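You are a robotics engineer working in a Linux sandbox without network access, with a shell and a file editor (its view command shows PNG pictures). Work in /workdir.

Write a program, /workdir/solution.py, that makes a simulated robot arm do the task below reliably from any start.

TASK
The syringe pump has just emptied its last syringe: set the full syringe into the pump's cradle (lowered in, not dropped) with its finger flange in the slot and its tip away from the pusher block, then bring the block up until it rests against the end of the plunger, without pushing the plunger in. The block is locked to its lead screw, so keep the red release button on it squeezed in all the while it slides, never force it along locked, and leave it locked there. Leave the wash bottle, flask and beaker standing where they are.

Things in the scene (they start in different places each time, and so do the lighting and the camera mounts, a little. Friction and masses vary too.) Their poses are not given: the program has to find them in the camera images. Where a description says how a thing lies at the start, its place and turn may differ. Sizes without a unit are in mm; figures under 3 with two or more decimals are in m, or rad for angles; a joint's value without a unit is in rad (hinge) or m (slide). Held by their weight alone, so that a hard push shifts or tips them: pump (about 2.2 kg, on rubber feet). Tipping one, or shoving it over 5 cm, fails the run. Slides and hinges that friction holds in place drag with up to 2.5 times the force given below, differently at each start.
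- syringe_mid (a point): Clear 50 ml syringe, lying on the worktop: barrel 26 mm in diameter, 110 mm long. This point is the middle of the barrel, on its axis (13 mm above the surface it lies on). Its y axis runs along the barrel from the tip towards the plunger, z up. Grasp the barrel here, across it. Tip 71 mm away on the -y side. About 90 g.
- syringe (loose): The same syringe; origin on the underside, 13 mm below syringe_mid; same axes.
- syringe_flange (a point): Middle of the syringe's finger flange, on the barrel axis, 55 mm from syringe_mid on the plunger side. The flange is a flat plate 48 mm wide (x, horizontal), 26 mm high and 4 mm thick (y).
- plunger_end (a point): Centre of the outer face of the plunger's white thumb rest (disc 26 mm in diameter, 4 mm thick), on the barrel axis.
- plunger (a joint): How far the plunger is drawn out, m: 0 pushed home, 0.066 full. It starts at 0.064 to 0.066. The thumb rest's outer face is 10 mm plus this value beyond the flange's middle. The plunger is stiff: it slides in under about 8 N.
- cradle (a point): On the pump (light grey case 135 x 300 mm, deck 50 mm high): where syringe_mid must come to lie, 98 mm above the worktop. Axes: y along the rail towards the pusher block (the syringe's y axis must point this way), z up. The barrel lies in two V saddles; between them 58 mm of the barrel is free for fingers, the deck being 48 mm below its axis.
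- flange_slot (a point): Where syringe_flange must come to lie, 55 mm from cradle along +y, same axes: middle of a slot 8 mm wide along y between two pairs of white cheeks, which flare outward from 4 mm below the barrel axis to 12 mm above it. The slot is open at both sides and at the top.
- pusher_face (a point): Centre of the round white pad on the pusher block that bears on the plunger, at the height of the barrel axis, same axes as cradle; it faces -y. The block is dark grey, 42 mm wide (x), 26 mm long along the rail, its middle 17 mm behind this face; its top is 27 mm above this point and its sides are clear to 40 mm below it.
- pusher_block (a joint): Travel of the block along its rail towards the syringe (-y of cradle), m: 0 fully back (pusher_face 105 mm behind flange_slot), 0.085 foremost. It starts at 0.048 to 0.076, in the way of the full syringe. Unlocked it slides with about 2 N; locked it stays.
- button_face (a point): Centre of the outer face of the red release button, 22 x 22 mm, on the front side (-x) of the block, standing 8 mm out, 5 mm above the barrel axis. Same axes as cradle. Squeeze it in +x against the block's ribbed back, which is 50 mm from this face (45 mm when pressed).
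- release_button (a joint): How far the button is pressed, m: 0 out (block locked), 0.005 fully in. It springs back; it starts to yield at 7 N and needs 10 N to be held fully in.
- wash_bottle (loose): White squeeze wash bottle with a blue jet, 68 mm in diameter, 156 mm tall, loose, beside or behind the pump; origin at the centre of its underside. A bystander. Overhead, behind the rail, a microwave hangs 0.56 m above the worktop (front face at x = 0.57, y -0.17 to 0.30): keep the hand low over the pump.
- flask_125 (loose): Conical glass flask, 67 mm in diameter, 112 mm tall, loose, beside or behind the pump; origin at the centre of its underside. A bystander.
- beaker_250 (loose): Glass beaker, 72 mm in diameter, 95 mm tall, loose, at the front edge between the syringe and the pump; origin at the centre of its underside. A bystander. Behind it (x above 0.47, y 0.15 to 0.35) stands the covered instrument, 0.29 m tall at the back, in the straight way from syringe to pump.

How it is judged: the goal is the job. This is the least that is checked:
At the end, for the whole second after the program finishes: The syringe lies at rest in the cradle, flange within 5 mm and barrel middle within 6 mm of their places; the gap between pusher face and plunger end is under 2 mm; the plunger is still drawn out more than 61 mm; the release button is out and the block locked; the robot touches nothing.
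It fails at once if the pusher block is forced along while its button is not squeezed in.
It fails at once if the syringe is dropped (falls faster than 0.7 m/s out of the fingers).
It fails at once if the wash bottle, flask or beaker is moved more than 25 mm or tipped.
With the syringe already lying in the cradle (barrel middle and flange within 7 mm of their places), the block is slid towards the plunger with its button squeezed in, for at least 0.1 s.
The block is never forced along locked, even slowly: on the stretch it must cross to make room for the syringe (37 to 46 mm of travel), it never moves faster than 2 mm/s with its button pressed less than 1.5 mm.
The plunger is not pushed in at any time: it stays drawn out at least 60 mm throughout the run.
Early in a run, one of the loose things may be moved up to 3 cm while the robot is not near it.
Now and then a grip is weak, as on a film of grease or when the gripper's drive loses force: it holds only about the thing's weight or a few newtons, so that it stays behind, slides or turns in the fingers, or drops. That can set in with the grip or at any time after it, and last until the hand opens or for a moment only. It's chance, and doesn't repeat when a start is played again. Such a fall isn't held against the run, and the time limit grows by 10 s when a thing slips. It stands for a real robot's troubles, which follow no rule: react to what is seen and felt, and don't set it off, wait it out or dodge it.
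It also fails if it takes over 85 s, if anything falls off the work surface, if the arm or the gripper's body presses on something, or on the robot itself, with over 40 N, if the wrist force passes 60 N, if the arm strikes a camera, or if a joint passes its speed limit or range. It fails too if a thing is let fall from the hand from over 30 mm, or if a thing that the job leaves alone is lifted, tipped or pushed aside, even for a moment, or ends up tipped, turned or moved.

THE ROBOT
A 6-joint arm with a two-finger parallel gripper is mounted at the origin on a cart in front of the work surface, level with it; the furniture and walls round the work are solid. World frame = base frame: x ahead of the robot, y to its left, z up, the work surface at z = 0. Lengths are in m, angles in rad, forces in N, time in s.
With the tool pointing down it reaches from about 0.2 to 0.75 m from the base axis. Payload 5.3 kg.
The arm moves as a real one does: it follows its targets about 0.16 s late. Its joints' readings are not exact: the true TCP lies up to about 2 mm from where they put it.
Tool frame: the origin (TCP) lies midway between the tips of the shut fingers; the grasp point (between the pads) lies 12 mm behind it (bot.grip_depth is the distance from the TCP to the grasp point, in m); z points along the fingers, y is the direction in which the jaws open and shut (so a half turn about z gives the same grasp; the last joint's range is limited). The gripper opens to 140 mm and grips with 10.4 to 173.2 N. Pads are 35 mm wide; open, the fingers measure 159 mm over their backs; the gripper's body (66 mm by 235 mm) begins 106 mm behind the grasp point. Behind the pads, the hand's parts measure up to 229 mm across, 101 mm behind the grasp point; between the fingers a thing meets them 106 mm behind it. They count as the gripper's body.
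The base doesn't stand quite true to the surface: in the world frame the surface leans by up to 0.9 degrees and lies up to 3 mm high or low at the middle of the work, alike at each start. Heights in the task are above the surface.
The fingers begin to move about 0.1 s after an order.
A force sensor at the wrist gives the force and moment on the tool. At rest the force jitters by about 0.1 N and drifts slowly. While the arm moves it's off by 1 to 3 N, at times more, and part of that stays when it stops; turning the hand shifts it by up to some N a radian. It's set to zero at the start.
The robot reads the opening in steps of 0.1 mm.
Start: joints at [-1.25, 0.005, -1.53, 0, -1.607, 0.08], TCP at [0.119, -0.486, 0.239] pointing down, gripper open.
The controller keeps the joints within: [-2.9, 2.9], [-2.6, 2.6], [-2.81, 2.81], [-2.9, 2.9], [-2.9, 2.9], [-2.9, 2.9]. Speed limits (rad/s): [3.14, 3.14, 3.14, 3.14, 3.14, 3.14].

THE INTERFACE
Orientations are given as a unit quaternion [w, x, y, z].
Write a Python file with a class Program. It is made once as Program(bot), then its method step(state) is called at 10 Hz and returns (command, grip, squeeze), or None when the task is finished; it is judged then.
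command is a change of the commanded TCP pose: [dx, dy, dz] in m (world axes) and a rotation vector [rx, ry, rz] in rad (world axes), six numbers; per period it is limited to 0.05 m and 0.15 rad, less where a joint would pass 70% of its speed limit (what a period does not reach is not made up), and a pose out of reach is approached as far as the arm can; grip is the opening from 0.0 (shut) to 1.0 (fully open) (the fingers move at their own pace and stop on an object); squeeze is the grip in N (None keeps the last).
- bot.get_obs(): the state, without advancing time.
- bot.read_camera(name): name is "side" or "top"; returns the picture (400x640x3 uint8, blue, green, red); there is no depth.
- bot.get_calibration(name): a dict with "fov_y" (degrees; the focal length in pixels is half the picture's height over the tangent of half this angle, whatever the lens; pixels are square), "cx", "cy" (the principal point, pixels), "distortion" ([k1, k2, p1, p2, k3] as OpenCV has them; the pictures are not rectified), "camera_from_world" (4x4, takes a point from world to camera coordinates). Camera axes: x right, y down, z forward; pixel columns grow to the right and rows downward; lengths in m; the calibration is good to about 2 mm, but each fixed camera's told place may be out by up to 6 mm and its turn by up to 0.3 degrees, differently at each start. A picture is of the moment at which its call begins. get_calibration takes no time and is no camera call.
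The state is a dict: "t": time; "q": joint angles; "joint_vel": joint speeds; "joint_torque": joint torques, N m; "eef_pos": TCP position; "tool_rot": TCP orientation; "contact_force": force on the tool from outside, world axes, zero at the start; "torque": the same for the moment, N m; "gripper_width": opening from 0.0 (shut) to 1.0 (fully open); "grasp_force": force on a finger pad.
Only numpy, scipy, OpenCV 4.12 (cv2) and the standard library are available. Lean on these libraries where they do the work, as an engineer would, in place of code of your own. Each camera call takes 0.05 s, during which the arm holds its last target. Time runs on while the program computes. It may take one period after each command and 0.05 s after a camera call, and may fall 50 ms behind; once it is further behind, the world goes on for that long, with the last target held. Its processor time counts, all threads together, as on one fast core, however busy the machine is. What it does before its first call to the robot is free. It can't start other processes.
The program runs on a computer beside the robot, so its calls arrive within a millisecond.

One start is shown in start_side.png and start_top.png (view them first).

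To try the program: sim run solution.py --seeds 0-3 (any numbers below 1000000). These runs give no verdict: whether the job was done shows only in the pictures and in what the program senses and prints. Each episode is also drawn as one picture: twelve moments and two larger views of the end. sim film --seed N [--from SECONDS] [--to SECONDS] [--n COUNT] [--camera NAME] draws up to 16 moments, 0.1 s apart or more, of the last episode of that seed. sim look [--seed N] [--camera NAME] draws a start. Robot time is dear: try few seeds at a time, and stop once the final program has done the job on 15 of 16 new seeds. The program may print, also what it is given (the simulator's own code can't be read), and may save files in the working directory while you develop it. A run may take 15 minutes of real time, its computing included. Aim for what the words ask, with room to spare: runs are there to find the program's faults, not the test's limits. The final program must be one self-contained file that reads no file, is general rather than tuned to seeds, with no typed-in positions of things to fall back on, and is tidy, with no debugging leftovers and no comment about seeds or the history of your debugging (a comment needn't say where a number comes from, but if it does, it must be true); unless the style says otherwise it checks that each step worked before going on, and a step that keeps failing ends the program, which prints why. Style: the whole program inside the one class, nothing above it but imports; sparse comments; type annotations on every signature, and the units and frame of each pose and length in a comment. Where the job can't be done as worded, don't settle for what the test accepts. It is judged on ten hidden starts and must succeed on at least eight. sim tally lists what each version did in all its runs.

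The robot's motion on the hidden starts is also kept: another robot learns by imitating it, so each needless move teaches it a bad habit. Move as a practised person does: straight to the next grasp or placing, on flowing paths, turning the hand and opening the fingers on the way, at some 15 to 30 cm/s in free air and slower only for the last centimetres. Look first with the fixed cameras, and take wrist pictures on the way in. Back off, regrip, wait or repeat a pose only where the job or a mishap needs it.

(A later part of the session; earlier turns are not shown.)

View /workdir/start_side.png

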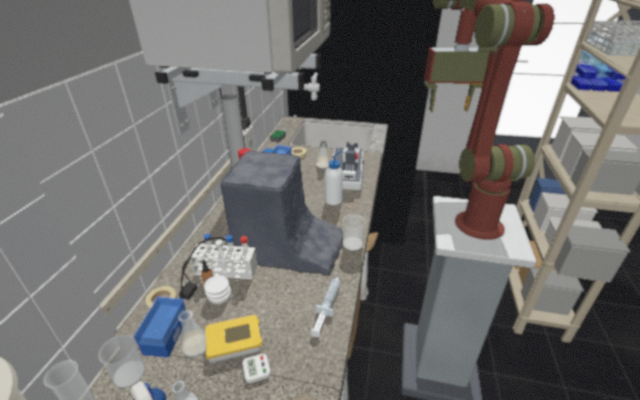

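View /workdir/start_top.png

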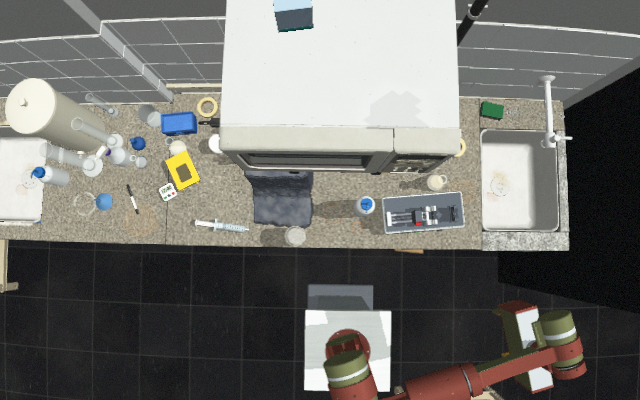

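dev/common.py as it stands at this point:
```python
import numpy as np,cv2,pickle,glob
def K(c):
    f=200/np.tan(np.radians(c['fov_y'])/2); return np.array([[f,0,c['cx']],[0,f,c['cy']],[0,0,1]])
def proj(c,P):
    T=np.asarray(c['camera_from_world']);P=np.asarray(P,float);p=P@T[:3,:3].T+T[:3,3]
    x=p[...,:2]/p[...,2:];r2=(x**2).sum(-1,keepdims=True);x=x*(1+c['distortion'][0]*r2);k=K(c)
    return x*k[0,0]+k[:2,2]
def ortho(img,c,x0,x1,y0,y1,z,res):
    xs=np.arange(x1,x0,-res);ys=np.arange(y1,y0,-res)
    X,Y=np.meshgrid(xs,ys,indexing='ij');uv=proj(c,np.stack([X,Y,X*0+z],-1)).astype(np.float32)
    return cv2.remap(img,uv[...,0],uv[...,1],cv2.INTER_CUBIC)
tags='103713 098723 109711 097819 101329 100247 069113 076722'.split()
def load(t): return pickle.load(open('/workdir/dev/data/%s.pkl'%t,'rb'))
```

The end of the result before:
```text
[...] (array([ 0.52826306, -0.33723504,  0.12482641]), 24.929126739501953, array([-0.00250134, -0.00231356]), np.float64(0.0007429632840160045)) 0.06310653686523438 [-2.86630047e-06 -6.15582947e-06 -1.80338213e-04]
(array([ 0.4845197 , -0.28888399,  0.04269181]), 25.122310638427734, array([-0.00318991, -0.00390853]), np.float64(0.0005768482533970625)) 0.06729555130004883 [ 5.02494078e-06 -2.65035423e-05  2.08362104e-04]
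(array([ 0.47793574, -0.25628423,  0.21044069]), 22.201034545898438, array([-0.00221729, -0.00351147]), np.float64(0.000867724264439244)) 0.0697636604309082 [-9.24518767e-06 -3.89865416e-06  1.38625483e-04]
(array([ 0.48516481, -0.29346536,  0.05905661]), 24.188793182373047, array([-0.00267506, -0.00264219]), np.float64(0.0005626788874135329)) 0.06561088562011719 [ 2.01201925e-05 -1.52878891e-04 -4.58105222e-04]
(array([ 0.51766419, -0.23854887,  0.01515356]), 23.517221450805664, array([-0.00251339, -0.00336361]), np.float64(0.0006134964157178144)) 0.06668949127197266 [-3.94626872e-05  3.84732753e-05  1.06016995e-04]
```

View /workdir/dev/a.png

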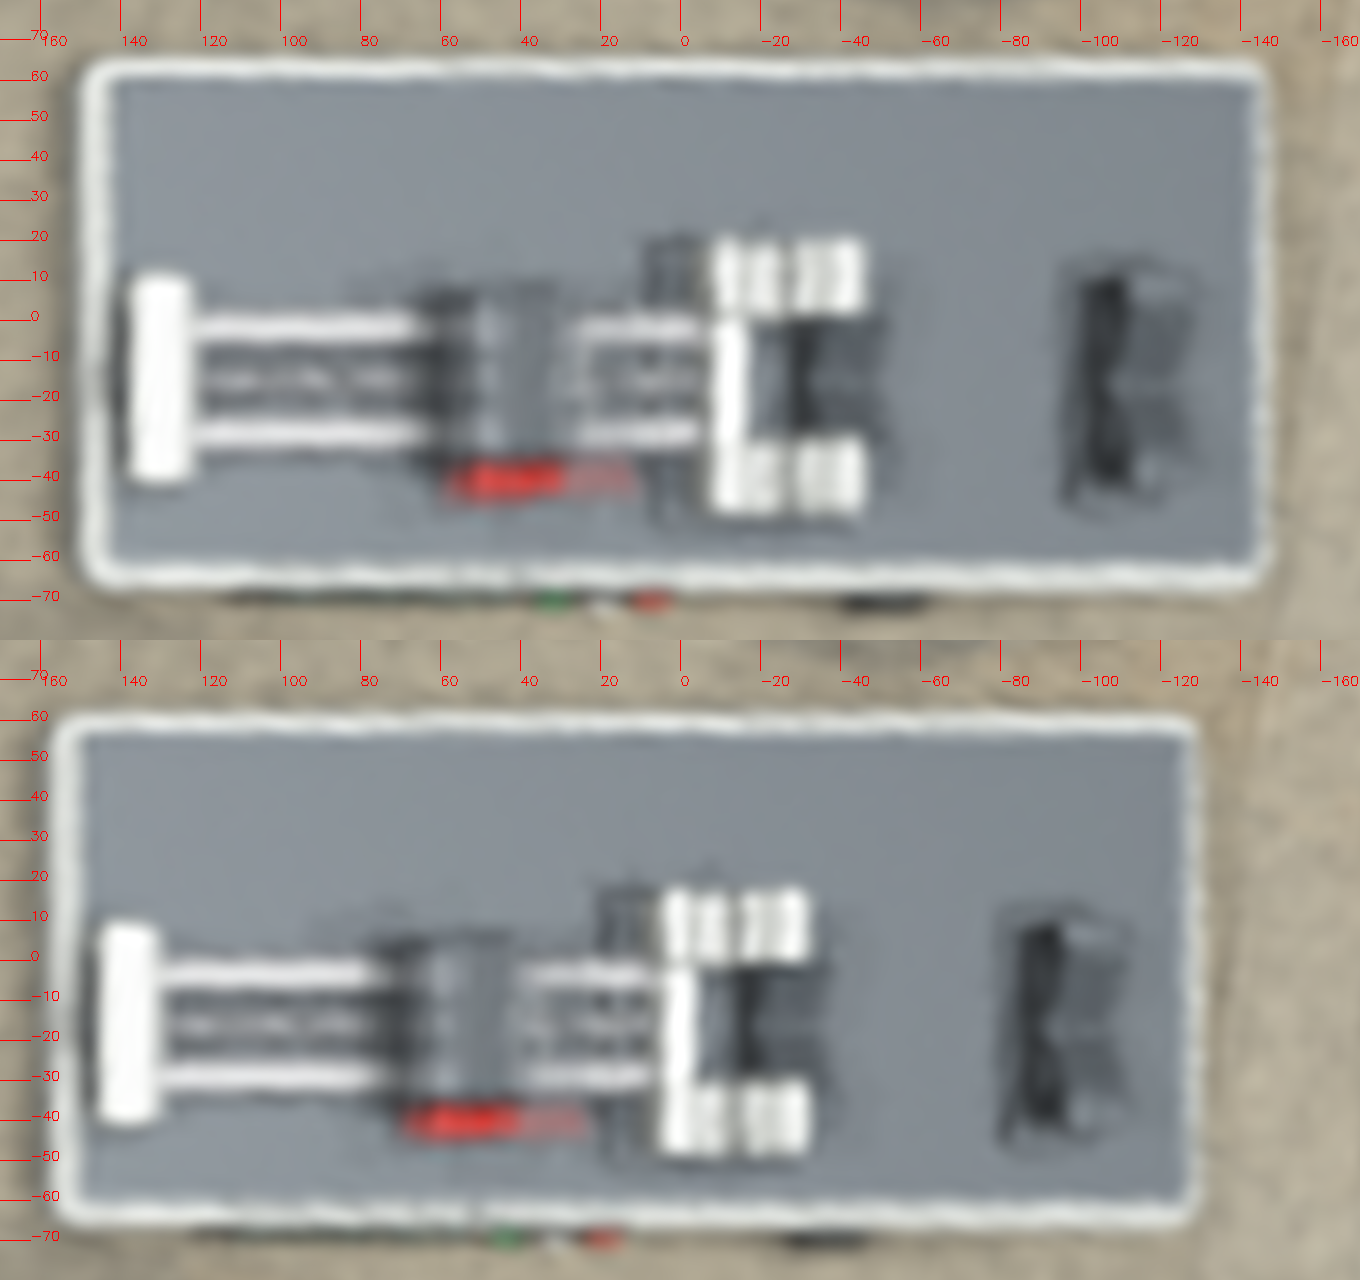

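```bash
cd /workdir; cat > dev/ex1.py <<'E'
import numpy as np, pickle
from scipy.spatial.transform import Rotation as R
class Program:
    def __init__(s,bot):
        s.bot=bot;s.g=s.run();s.cmd=None;s.grip=1.;s.log=[];s.pics=[]
    def step(s,st):
        s.st=st
        if s.cmd is None:
            r=R.from_quat(st['tool_rot'],scalar_first=True);m=r.as_matrix()
            s.cmd=np.r_[st['eef_pos'],np.arctan2(m[1,0],m[0,0])+np.pi/2]
        n=next(s.g,None)
        if n is None:
            pickle.dump((s.log,s.pics,{c:s.bot.get_calibration(c) for c in('top','side')}),open('/workdir/dev/ex1.pkl','wb'));return None
        d=n-s.cmd;s.cmd=n.copy();s.log.append((st,n,s.grip))
        return [*d[:3],0,0,d[3]],s.grip,20
    def move(s,*w,v=.28):
        p=[s.cmd]
        for q in w:
            q=np.array(q,float);n=int(np.ceil(max(np.linalg.norm((q-p[-1])[:3])/v,abs(q[3]-p[-1][3])/1.2)*10));p+=list(np.linspace(p[-1],q,n+1)[1:])
        p=np.array([p[0]]*2+p+[p[-1]]*3)
        for i in range(len(p)-3): yield p[i:i+4].mean(0)
    def wait(s,n):
        for i in range(n): yield s.cmd
    def pic(s):
        st=s.bot.get_obs();s.pics.append((st,s.bot.read_camera('top'),s.bot.read_camera('side')))
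    def touch(s,x,y):
        yield from s.move([x,y,.22,0],[x,y,.012,0]);yield from s.wait(4)
        f0=s.st['contact_force'][2];s.pic()
        while s.st['contact_force'][2]-f0<4 and s.cmd[2]>-.015:
            yield s.cmd-[0,0,.0007,0]
        yield from s.wait(3)
        print('touch',s.st['eef_pos'],s.cmd,s.st['contact_force'][2]-f0)
        yield from s.move([x,y,.22,0])
    def run(s):
        s.pic();s.grip=0
        yield from s.touch(.42,-.48)
        yield from s.touch(.58,-.48)
        s.grip=.5
        for w in ([.47,-.22,.22,0],[.47,-.22,.16,.2],[.47,-.33,.16,.2]):
            yield from s.move(w);yield from s.wait(5);s.pic()
        s.grip=0
        yield from s.move([.45,-.3,.23,0],[.42,.09,.23,0])
        yield from s.touch(.42,.09)
        yield from s.touch(.42,.55)
        yield from s.touch(.56,.44)
        s.grip=.45
        for w in ([.49,.45,.1,0],[.49,.45,.1,1.2],[.49,.45,.06,2.2],[.49,.45,.2,3.14]):
            yield from s.move(w);yield from s.wait(5);s.pic()
E
sim run dev/ex1.py --seeds 5; ls pics
```

```text
seed 5: ran (43.05 s, 0.05 s of it while the program computed)
  peaks (forces smoothed over 0.04 s; joint_speed as a share of its limit): {'wrist_N': 13.79, 'joint_speed': 0.38}
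  printed:
    touch [ 0.42016634 -0.48016762  0.00194406] [ 4.2e-01 -4.8e-01  1.0e-04  0.0e+00] 13.3699437892466
    touch [ 5.80296094e-01 -4.79952606e-01  3.59052188e-04] [ 0.58   -0.48   -0.0013  0.    ] 8.901732538232787
    touch [0.41990817 0.09008281 0.00154897] [4.2e-01 9.0e-02 1.0e-04 0.0e+00] 12.16041608142382
    touch [0.42018629 0.54965583 0.0013481 ] [ 0.42    0.55   -0.0006  0.    ] 12.873956038427544
    touch [ 5.60229266e-01  4.39533191e-01 -3.47474159e-05] [ 0.56   0.44  -0.002  0.   ] 12.711731429431655
seed 5 drawn, picture: /workdir/pics/film_9_5.png
1 run
film_9_5.png
```

View /workdir/pics/film_9_5.png

```bash
cd /workdir/dev; python3 -c "
from common import *
np.set_printoptions(precision=4,suppress=True,linewidth=200)
log,pics,cal=pickle.load(open('ex1.pkl','rb'))
for st,n,g in log[:75]: print('%.2f'%st['t'],n,st['eef_pos'],st['contact_force'].round(2),'%.1f'%(st['gripper_width']*140),round(st['grasp_force'],1))
o=[];o2=[]
for st,t,s in pics:
    print(st['eef_pos'],st['q'],st['contact_force'])
    u,v=proj(cal['top'],st['eef_pos']+[0,0,.12]);o.append(cv2.resize(cv2.getRectSubPix(t,(110,110),(round(u)+.5,round(v)+.5)),None,fx=4,fy=4,interpolation=cv2.INTER_CUBIC))
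    u,v=proj(cal['side'],st['eef_pos']+[0,0,.12]);o2.append(cv2.resize(cv2.getRectSubPix(s,(220,220),(round(u)+.5,round(v)+.5)),None,fx=2,fy=2,interpolation=cv2.INTER_CUBIC))
for n,o in(('a',o),('b',o2)):
  o=o+[o[0]*0]*3
  cv2.imwrite(n+'.png',np.vstack([np.hstack(o[i:i+4]) for i in range(0,16,4)]))
"
```

View /workdir/dev/a.png

View /workdir/dev/b.png

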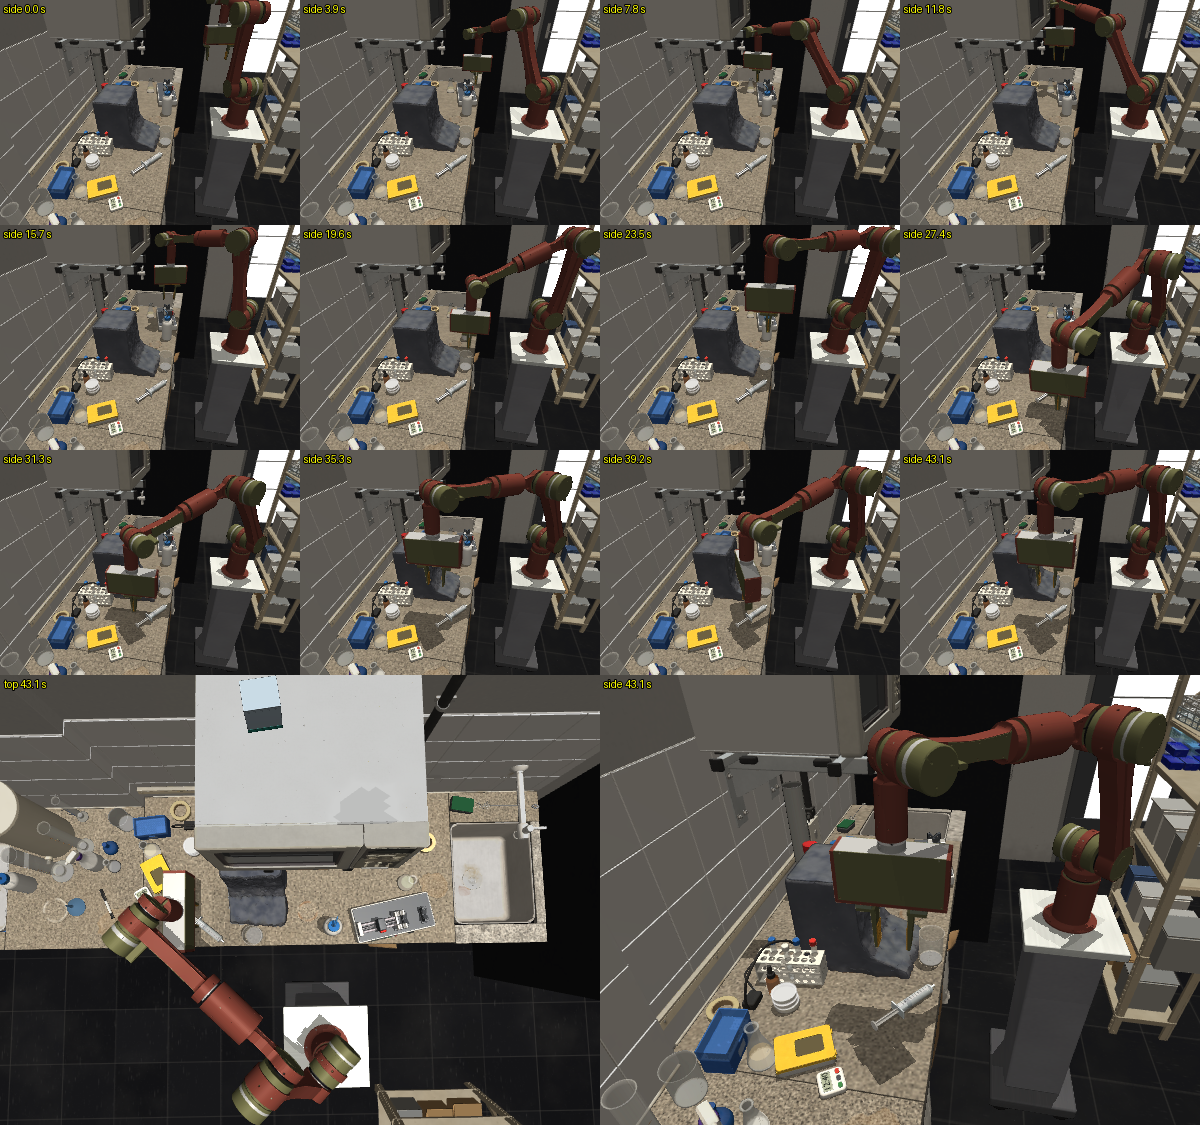

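```text
0.00 [ 0.1261 -0.4852  0.2376  0.2353] [ 0.1192 -0.4853  0.238 ] [0. 0. 0.] 140.0 0.0
0.20 [ 0.1397 -0.4849  0.2368  0.2244] [ 0.1193 -0.4853  0.238 ] [-1.16 -0.44  0.15] 140.0 0.0
0.30 [ 0.1602 -0.4846  0.2356  0.208 ] [ 0.1233 -0.4848  0.2385] [-1.39 -0.31  0.22] 121.5 0.0
0.40 [ 0.1876 -0.4841  0.2339  0.1861] [ 0.1339 -0.4846  0.2387] [-1.51 -0.27  0.61] 93.0 0.0
0.50 [ 0.2149 -0.4836  0.2323  0.1642] [ 0.1509 -0.4838  0.2378] [-1.71  0.31 -0.76] 63.2 0.0
0.60 [ 0.2423 -0.4831  0.2307  0.1423] [ 0.1737 -0.483   0.2365] [-0.82  0.19 -0.2 ] 33.3 0.0
0.70 [ 0.2696 -0.4827  0.229   0.1204] [ 0.1998 -0.483   0.235 ] [ 0.41 -0.61  0.26] 6.6 0.0
0.80 [ 0.297  -0.4822  0.2274  0.0985] [ 0.2268 -0.4827  0.2335] [ 0.37  1.11 -0.66] 0.8 0.0
0.90 [ 0.3243 -0.4817  0.2257  0.0766] [ 0.2539 -0.4823  0.232 ] [ 0.65 -0.01 -0.53] 0.4 0.0
1.00 [ 0.3516 -0.4812  0.2241  0.0547] [ 0.2813 -0.482   0.2304] [-1.13  0.7   1.36] 0.4 0.0
1.10 [ 0.379  -0.4807  0.2225  0.0328] [ 0.3091 -0.4823  0.2289] [-0.81 -0.33  1.6 ] 0.4 0.0
1.20 [ 0.3995 -0.4804  0.2147  0.0164] [ 0.3373 -0.4829  0.2274] [-0.61  1.07  0.49] 0.4 0.0
1.30 [ 0.4132 -0.4801  0.2009  0.0055] [ 0.3649 -0.4835  0.2253] [1.25 0.74 1.  ] 0.4 0.0
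1.40 [ 0.42  -0.48   0.181  0.   ] [ 0.3866 -0.4817  0.2195] [ 2.49 -1.53  0.97] 0.4 0.0
1.50 [ 0.42  -0.48   0.155  0.   ] [ 0.4022 -0.4799  0.2083] [ 0.69 -0.23  1.27] 0.4 0.0
1.60 [ 0.42  -0.48   0.129  0.   ] [ 0.4151 -0.4821  0.194 ] [2.87 0.19 1.38] 0.4 0.0
1.70 [ 0.42  -0.48   0.103  0.   ] [ 0.4201 -0.4827  0.1724] [0.25 0.23 0.51] 0.4 0.0
1.80 [ 0.42  -0.48   0.077  0.   ] [ 0.4215 -0.4829  0.1474] [ 0.57 -0.77 -0.32] 0.4 0.0
1.90 [ 0.42  -0.48   0.051  0.   ] [ 0.422  -0.4831  0.1216] [ 0.54 -0.19  0.06] 0.4 0.0
2.00 [ 0.42   -0.48    0.0315  0.    ] [ 0.4222 -0.4833  0.0957] [ 0.54 -0.1   0.96] 0.4 0.0
2.10 [ 0.42   -0.48    0.0185  0.    ] [ 0.4223 -0.4833  0.0702] [ 1.08 -0.69  0.03] 0.4 0.0
2.20 [ 0.42  -0.48   0.012  0.   ] [ 0.4221 -0.4832  0.0484] [-0.01  0.55 -1.55] 0.4 0.0
2.30 [ 0.42  -0.48   0.012  0.   ] [ 0.422  -0.483   0.0322] [ 0.4  -0.7  -0.72] 0.4 0.0
2.40 [ 0.42  -0.48   0.012  0.   ] [ 0.4213 -0.4823  0.0212] [-0.09 -0.94 -1.25] 0.4 0.0
2.50 [ 0.42  -0.48   0.012  0.   ] [ 0.4206 -0.4817  0.0162] [-0.14 -0.55 -0.11] 0.4 0.0
2.60 [ 0.42  -0.48   0.012  0.   ] [ 0.4206 -0.4811  0.0144] [ 0.44 -0.29  0.01] 0.4 0.0
2.70 [ 0.42   -0.48    0.0113  0.    ] [ 0.4206 -0.4807  0.0136] [ 0.48 -0.33 -0.08] 0.4 0.0
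2.90 [ 0.42   -0.48    0.0106  0.    ] [ 0.4203 -0.4803  0.0128] [ 0.4  -0.22  0.01] 0.4 0.0
3.00 [ 0.42   -0.48    0.0099  0.    ] [ 0.4203 -0.4803  0.0122] [ 0.71 -0.44  0.01] 0.4 0.0
3.10 [ 0.42   -0.48    0.0092  0.    ] [ 0.4202 -0.4802  0.0115] [ 0.25  0.05 -0.1 ] 0.4 0.0
3.20 [ 0.42   -0.48    0.0085  0.    ] [ 0.4202 -0.4802  0.0107] [ 0.44 -0.49  0.19] 0.4 0.0
3.30 [ 0.42   -0.48    0.0078  0.    ] [ 0.4202 -0.4802  0.01  ] [ 0.12 -0.29  0.47] 0.4 0.0
3.40 [ 0.42   -0.48    0.0071  0.    ] [ 0.4202 -0.4801  0.0093] [ 0.18 -0.38 -0.19] 0.4 0.0
3.50 [ 0.42   -0.48    0.0064  0.    ] [ 0.4202 -0.4801  0.0086] [ 0.33 -0.39 -0.55] 0.4 0.0
3.60 [ 0.42   -0.48    0.0057  0.    ] [ 0.4202 -0.4801  0.0079] [ 0.11 -0.1  -0.22] 0.4 0.0
3.70 [ 0.42  -0.48   0.005  0.   ] [ 0.4201 -0.4801  0.0072] [ 0.44 -0.13 -0.04] 0.4 0.0
3.80 [ 0.42   -0.48    0.0043  0.    ] [ 0.4202 -0.4801  0.0065] [ 0.31 -0.62 -0.12] 0.4 0.0
3.90 [ 0.42   -0.48    0.0036  0.    ] [ 0.4202 -0.4802  0.0058] [ 0.15 -0.18 -0.18] 0.4 0.0
4.00 [ 0.42   -0.48    0.0029  0.    ] [ 0.4202 -0.4802  0.0051] [ 0.37 -0.31  0.11] 0.4 0.0
4.10 [ 0.42   -0.48    0.0022  0.    ] [ 0.4202 -0.4802  0.0044] [ 0.26 -0.25  0.33] 0.4 0.0
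4.20 [ 0.42   -0.48    0.0015  0.    ] [ 0.4202 -0.4801  0.0037] [ 0.15 -0.39  0.1 ] 0.4 0.0
4.30 [ 0.42   -0.48    0.0008  0.    ] [ 0.4202 -0.4802  0.003 ] [-0.02 -0.31  0.23] 0.4 0.0
4.40 [ 0.42   -0.48    0.0001  0.    ] [ 0.4202 -0.4801  0.0023] [ 0.63 -0.24  0.41] 0.4 0.0
4.50 [ 0.42   -0.48    0.0001  0.    ] [ 0.4202 -0.4802  0.002 ] [-0.24  1.24  5.3 ] 0.4 2.4
4.60 [ 0.42   -0.48    0.0001  0.    ] [ 0.4202 -0.4802  0.002 ] [-1.57  2.98 11.26] 0.4 5.4
4.70 [ 0.42   -0.48    0.0001  0.    ] [ 0.4202 -0.4802  0.0019] [-1.93  3.5  13.1 ] 0.4 6.3
4.80 [ 0.42  -0.48   0.007  0.   ] [ 0.4202 -0.4802  0.0019] [-1.97  3.74 13.29] 0.4 6.5
4.90 [ 0.42   -0.48    0.0207  0.    ] [ 0.4202 -0.4802  0.0019] [-1.96  3.76 13.43] 0.4 6.5
5.00 [ 0.42   -0.48    0.0413  0.    ] [ 0.4201 -0.4801  0.002 ] [ 2.12 -1.27  6.18] 0.4 3.1
5.10 [ 0.42   -0.48    0.0688  0.    ] [ 0.4175 -0.4775  0.0066] [-0.13  2.07 -3.59] 0.4 0.0
5.20 [ 0.42   -0.48    0.0963  0.    ] [ 0.4176 -0.4776  0.0246] [ 0.95 -0.29 -1.14] 0.4 0.0
5.30 [ 0.42   -0.48    0.1238  0.    ] [ 0.4186 -0.4786  0.0488] [ 1.07 -1.06 -1.66] 0.4 0.0
5.40 [ 0.42   -0.48    0.1513  0.    ] [ 0.4192 -0.4792  0.0755] [ 0.87  0.27 -0.68] 0.4 0.0
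5.50 [ 0.42   -0.48    0.1788  0.    ] [ 0.4196 -0.4796  0.1028] [-0.01  0.32 -0.09] 0.4 0.0
5.60 [ 0.42   -0.48    0.1994  0.    ] [ 0.42   -0.48    0.1303] [ 1.56  0.1  -0.69] 0.4 0.0
5.70 [ 0.42   -0.48    0.2131  0.    ] [ 0.4203 -0.4803  0.1572] [ 0.77 -0.72  0.83] 0.4 0.0
5.80 [ 0.42 -0.48  0.22  0.  ] [ 0.4205 -0.4805  0.1803] [ 0.25 -0.81  2.18] 0.4 0.0
5.90 [ 0.4267 -0.48    0.22    0.    ] [ 0.4206 -0.4806  0.1973] [ 0.24 -0.53  1.59] 0.4 0.0
6.00 [ 0.44 -0.48  0.22  0.  ] [ 0.4206 -0.4805  0.2091] [-0.49 -0.62  0.29] 0.4 0.0
6.10 [ 0.46 -0.48  0.22  0.  ] [ 0.425  -0.4809  0.2188] [-1.77  0.23  1.59] 0.4 0.0
6.20 [ 0.4867 -0.48    0.22    0.    ] [ 0.4357 -0.4812  0.2234] [-1.44 -0.46  0.72] 0.4 0.0
6.30 [ 0.5133 -0.48    0.22    0.    ] [ 0.4525 -0.4813  0.2245] [-2.31  0.12 -0.47] 0.4 0.0
6.40 [ 0.54 -0.48  0.22  0.  ] [ 0.4753 -0.4816  0.225 ] [-0.47 -0.16 -0.5 ] 0.4 0.0
6.50 [ 0.56   -0.48    0.2135  0.    ] [ 0.5009 -0.4817  0.2252] [ 1.27 -0.86 -0.61] 0.4 0.0
6.60 [ 0.5733 -0.48    0.2005  0.    ] [ 0.5268 -0.4817  0.2248] [1.3  0.59 0.28] 0.4 0.0
6.70 [ 0.58  -0.48   0.181  0.   ] [ 0.549  -0.4814  0.2202] [1.38 0.6  2.58] 0.4 0.0
6.80 [ 0.58  -0.48   0.155  0.   ] [ 0.5641 -0.4801  0.2098] [ 2.2  -1.28  1.23] 0.4 0.0
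6.90 [ 0.58  -0.48   0.129  0.   ] [ 0.5736 -0.4796  0.1943] [ 2.4  -0.46  0.54] 0.4 0.0
7.00 [ 0.58  -0.48   0.103  0.   ] [ 0.5793 -0.4809  0.1737] [ 1.85 -0.    0.81] 0.4 0.0
7.10 [ 0.58  -0.48   0.077  0.   ] [ 0.5808 -0.4811  0.1486] [-0.05 -0.28 -0.06] 0.4 0.0
7.20 [ 0.58  -0.48   0.051  0.   ] [ 0.5813 -0.4814  0.1231] [-0.72  0.63  0.5 ] 0.4 0.0
7.30 [ 0.58   -0.48    0.0315  0.    ] [ 0.5816 -0.4816  0.0974] [ 0.04 -0.32  0.54] 0.4 0.0
7.40 [ 0.58   -0.48    0.0185  0.    ] [ 0.5817 -0.4817  0.0719] [ 0.62 -1.95 -0.38] 0.4 0.0
7.50 [ 0.58  -0.48   0.012  0.   ] [ 0.5816 -0.4816  0.05  ] [ 1.64 -0.25 -1.18] 0.4 0.0
7.60 [ 0.58  -0.48   0.012  0.   ] [ 0.5815 -0.4816  0.0336] [ 0.34 -0.3  -1.22] 0.4 0.0
[ 0.1192 -0.4853  0.238 ] [-1.2498  0.0056 -1.5302  0.0002 -1.6067  0.0802] [0. 0. 0.]
[ 0.4206 -0.4807  0.0136] [-0.7894  0.4416 -1.4764  0.0002 -1.2222  0.7814] [ 0.4836 -0.3344 -0.0841]
[ 0.5803 -0.4807  0.0138] [-0.6387  0.7346 -1.0479  0.0002 -1.3579  0.9326] [ 0.5649  0.0178 -0.3284]
[ 0.4698 -0.2207  0.2204] [-0.3615  0.0535 -1.5169 -0.0005 -1.5721  1.2096] [ 0.407  -0.395  -0.2571]
[ 0.4701 -0.2206  0.1612] [-0.361   0.0604 -1.629  -0.0005 -1.4508  1.01  ] [ 0.1192 -0.2899 -0.0557]
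[ 0.4702 -0.3303  0.1605] [-0.5423  0.2003 -1.4759 -0.0006 -1.4648  0.828 ] [ 0.3115 -0.1657 -0.123 ]
[0.4203 0.0896 0.0132] [ 0.3037 -0.0602 -2.0605 -0.0006 -1.1406  1.8744] [ 0.6548 -0.436  -0.1173]
[0.42   0.5504 0.0137] [ 0.9764  0.5723 -1.2918  0.0007 -1.2762  2.547 ] [ 0.0637 -0.1817 -0.1912]
[0.5605 0.4398 0.0136] [ 0.7219  0.6239 -1.2164 -0.0006 -1.3002  2.2926] [ 0.4127 -0.1975 -0.1132]
[0.4903 0.4495 0.1007] [ 0.8021  0.4529 -1.2795  0.0003 -1.4095  2.3733] [ 0.6695  0.0176 -0.0633]
[0.4899 0.4499 0.1006] [ 0.8029  0.4524 -1.2804  0.0003 -1.4088  1.1742] [-0.0735 -0.5451  0.1438]
[0.4901 0.4501 0.0616] [ 0.8029  0.4715 -1.3346  0.0003 -1.3339  0.1738] [-0.2278 -1.3685  0.1549]
[0.4899 0.4499 0.1985] [ 0.8029  0.437  -1.1032  0.0003 -1.6031 -0.7662] [ 0.5719 -1.6929 -0.1183]
```

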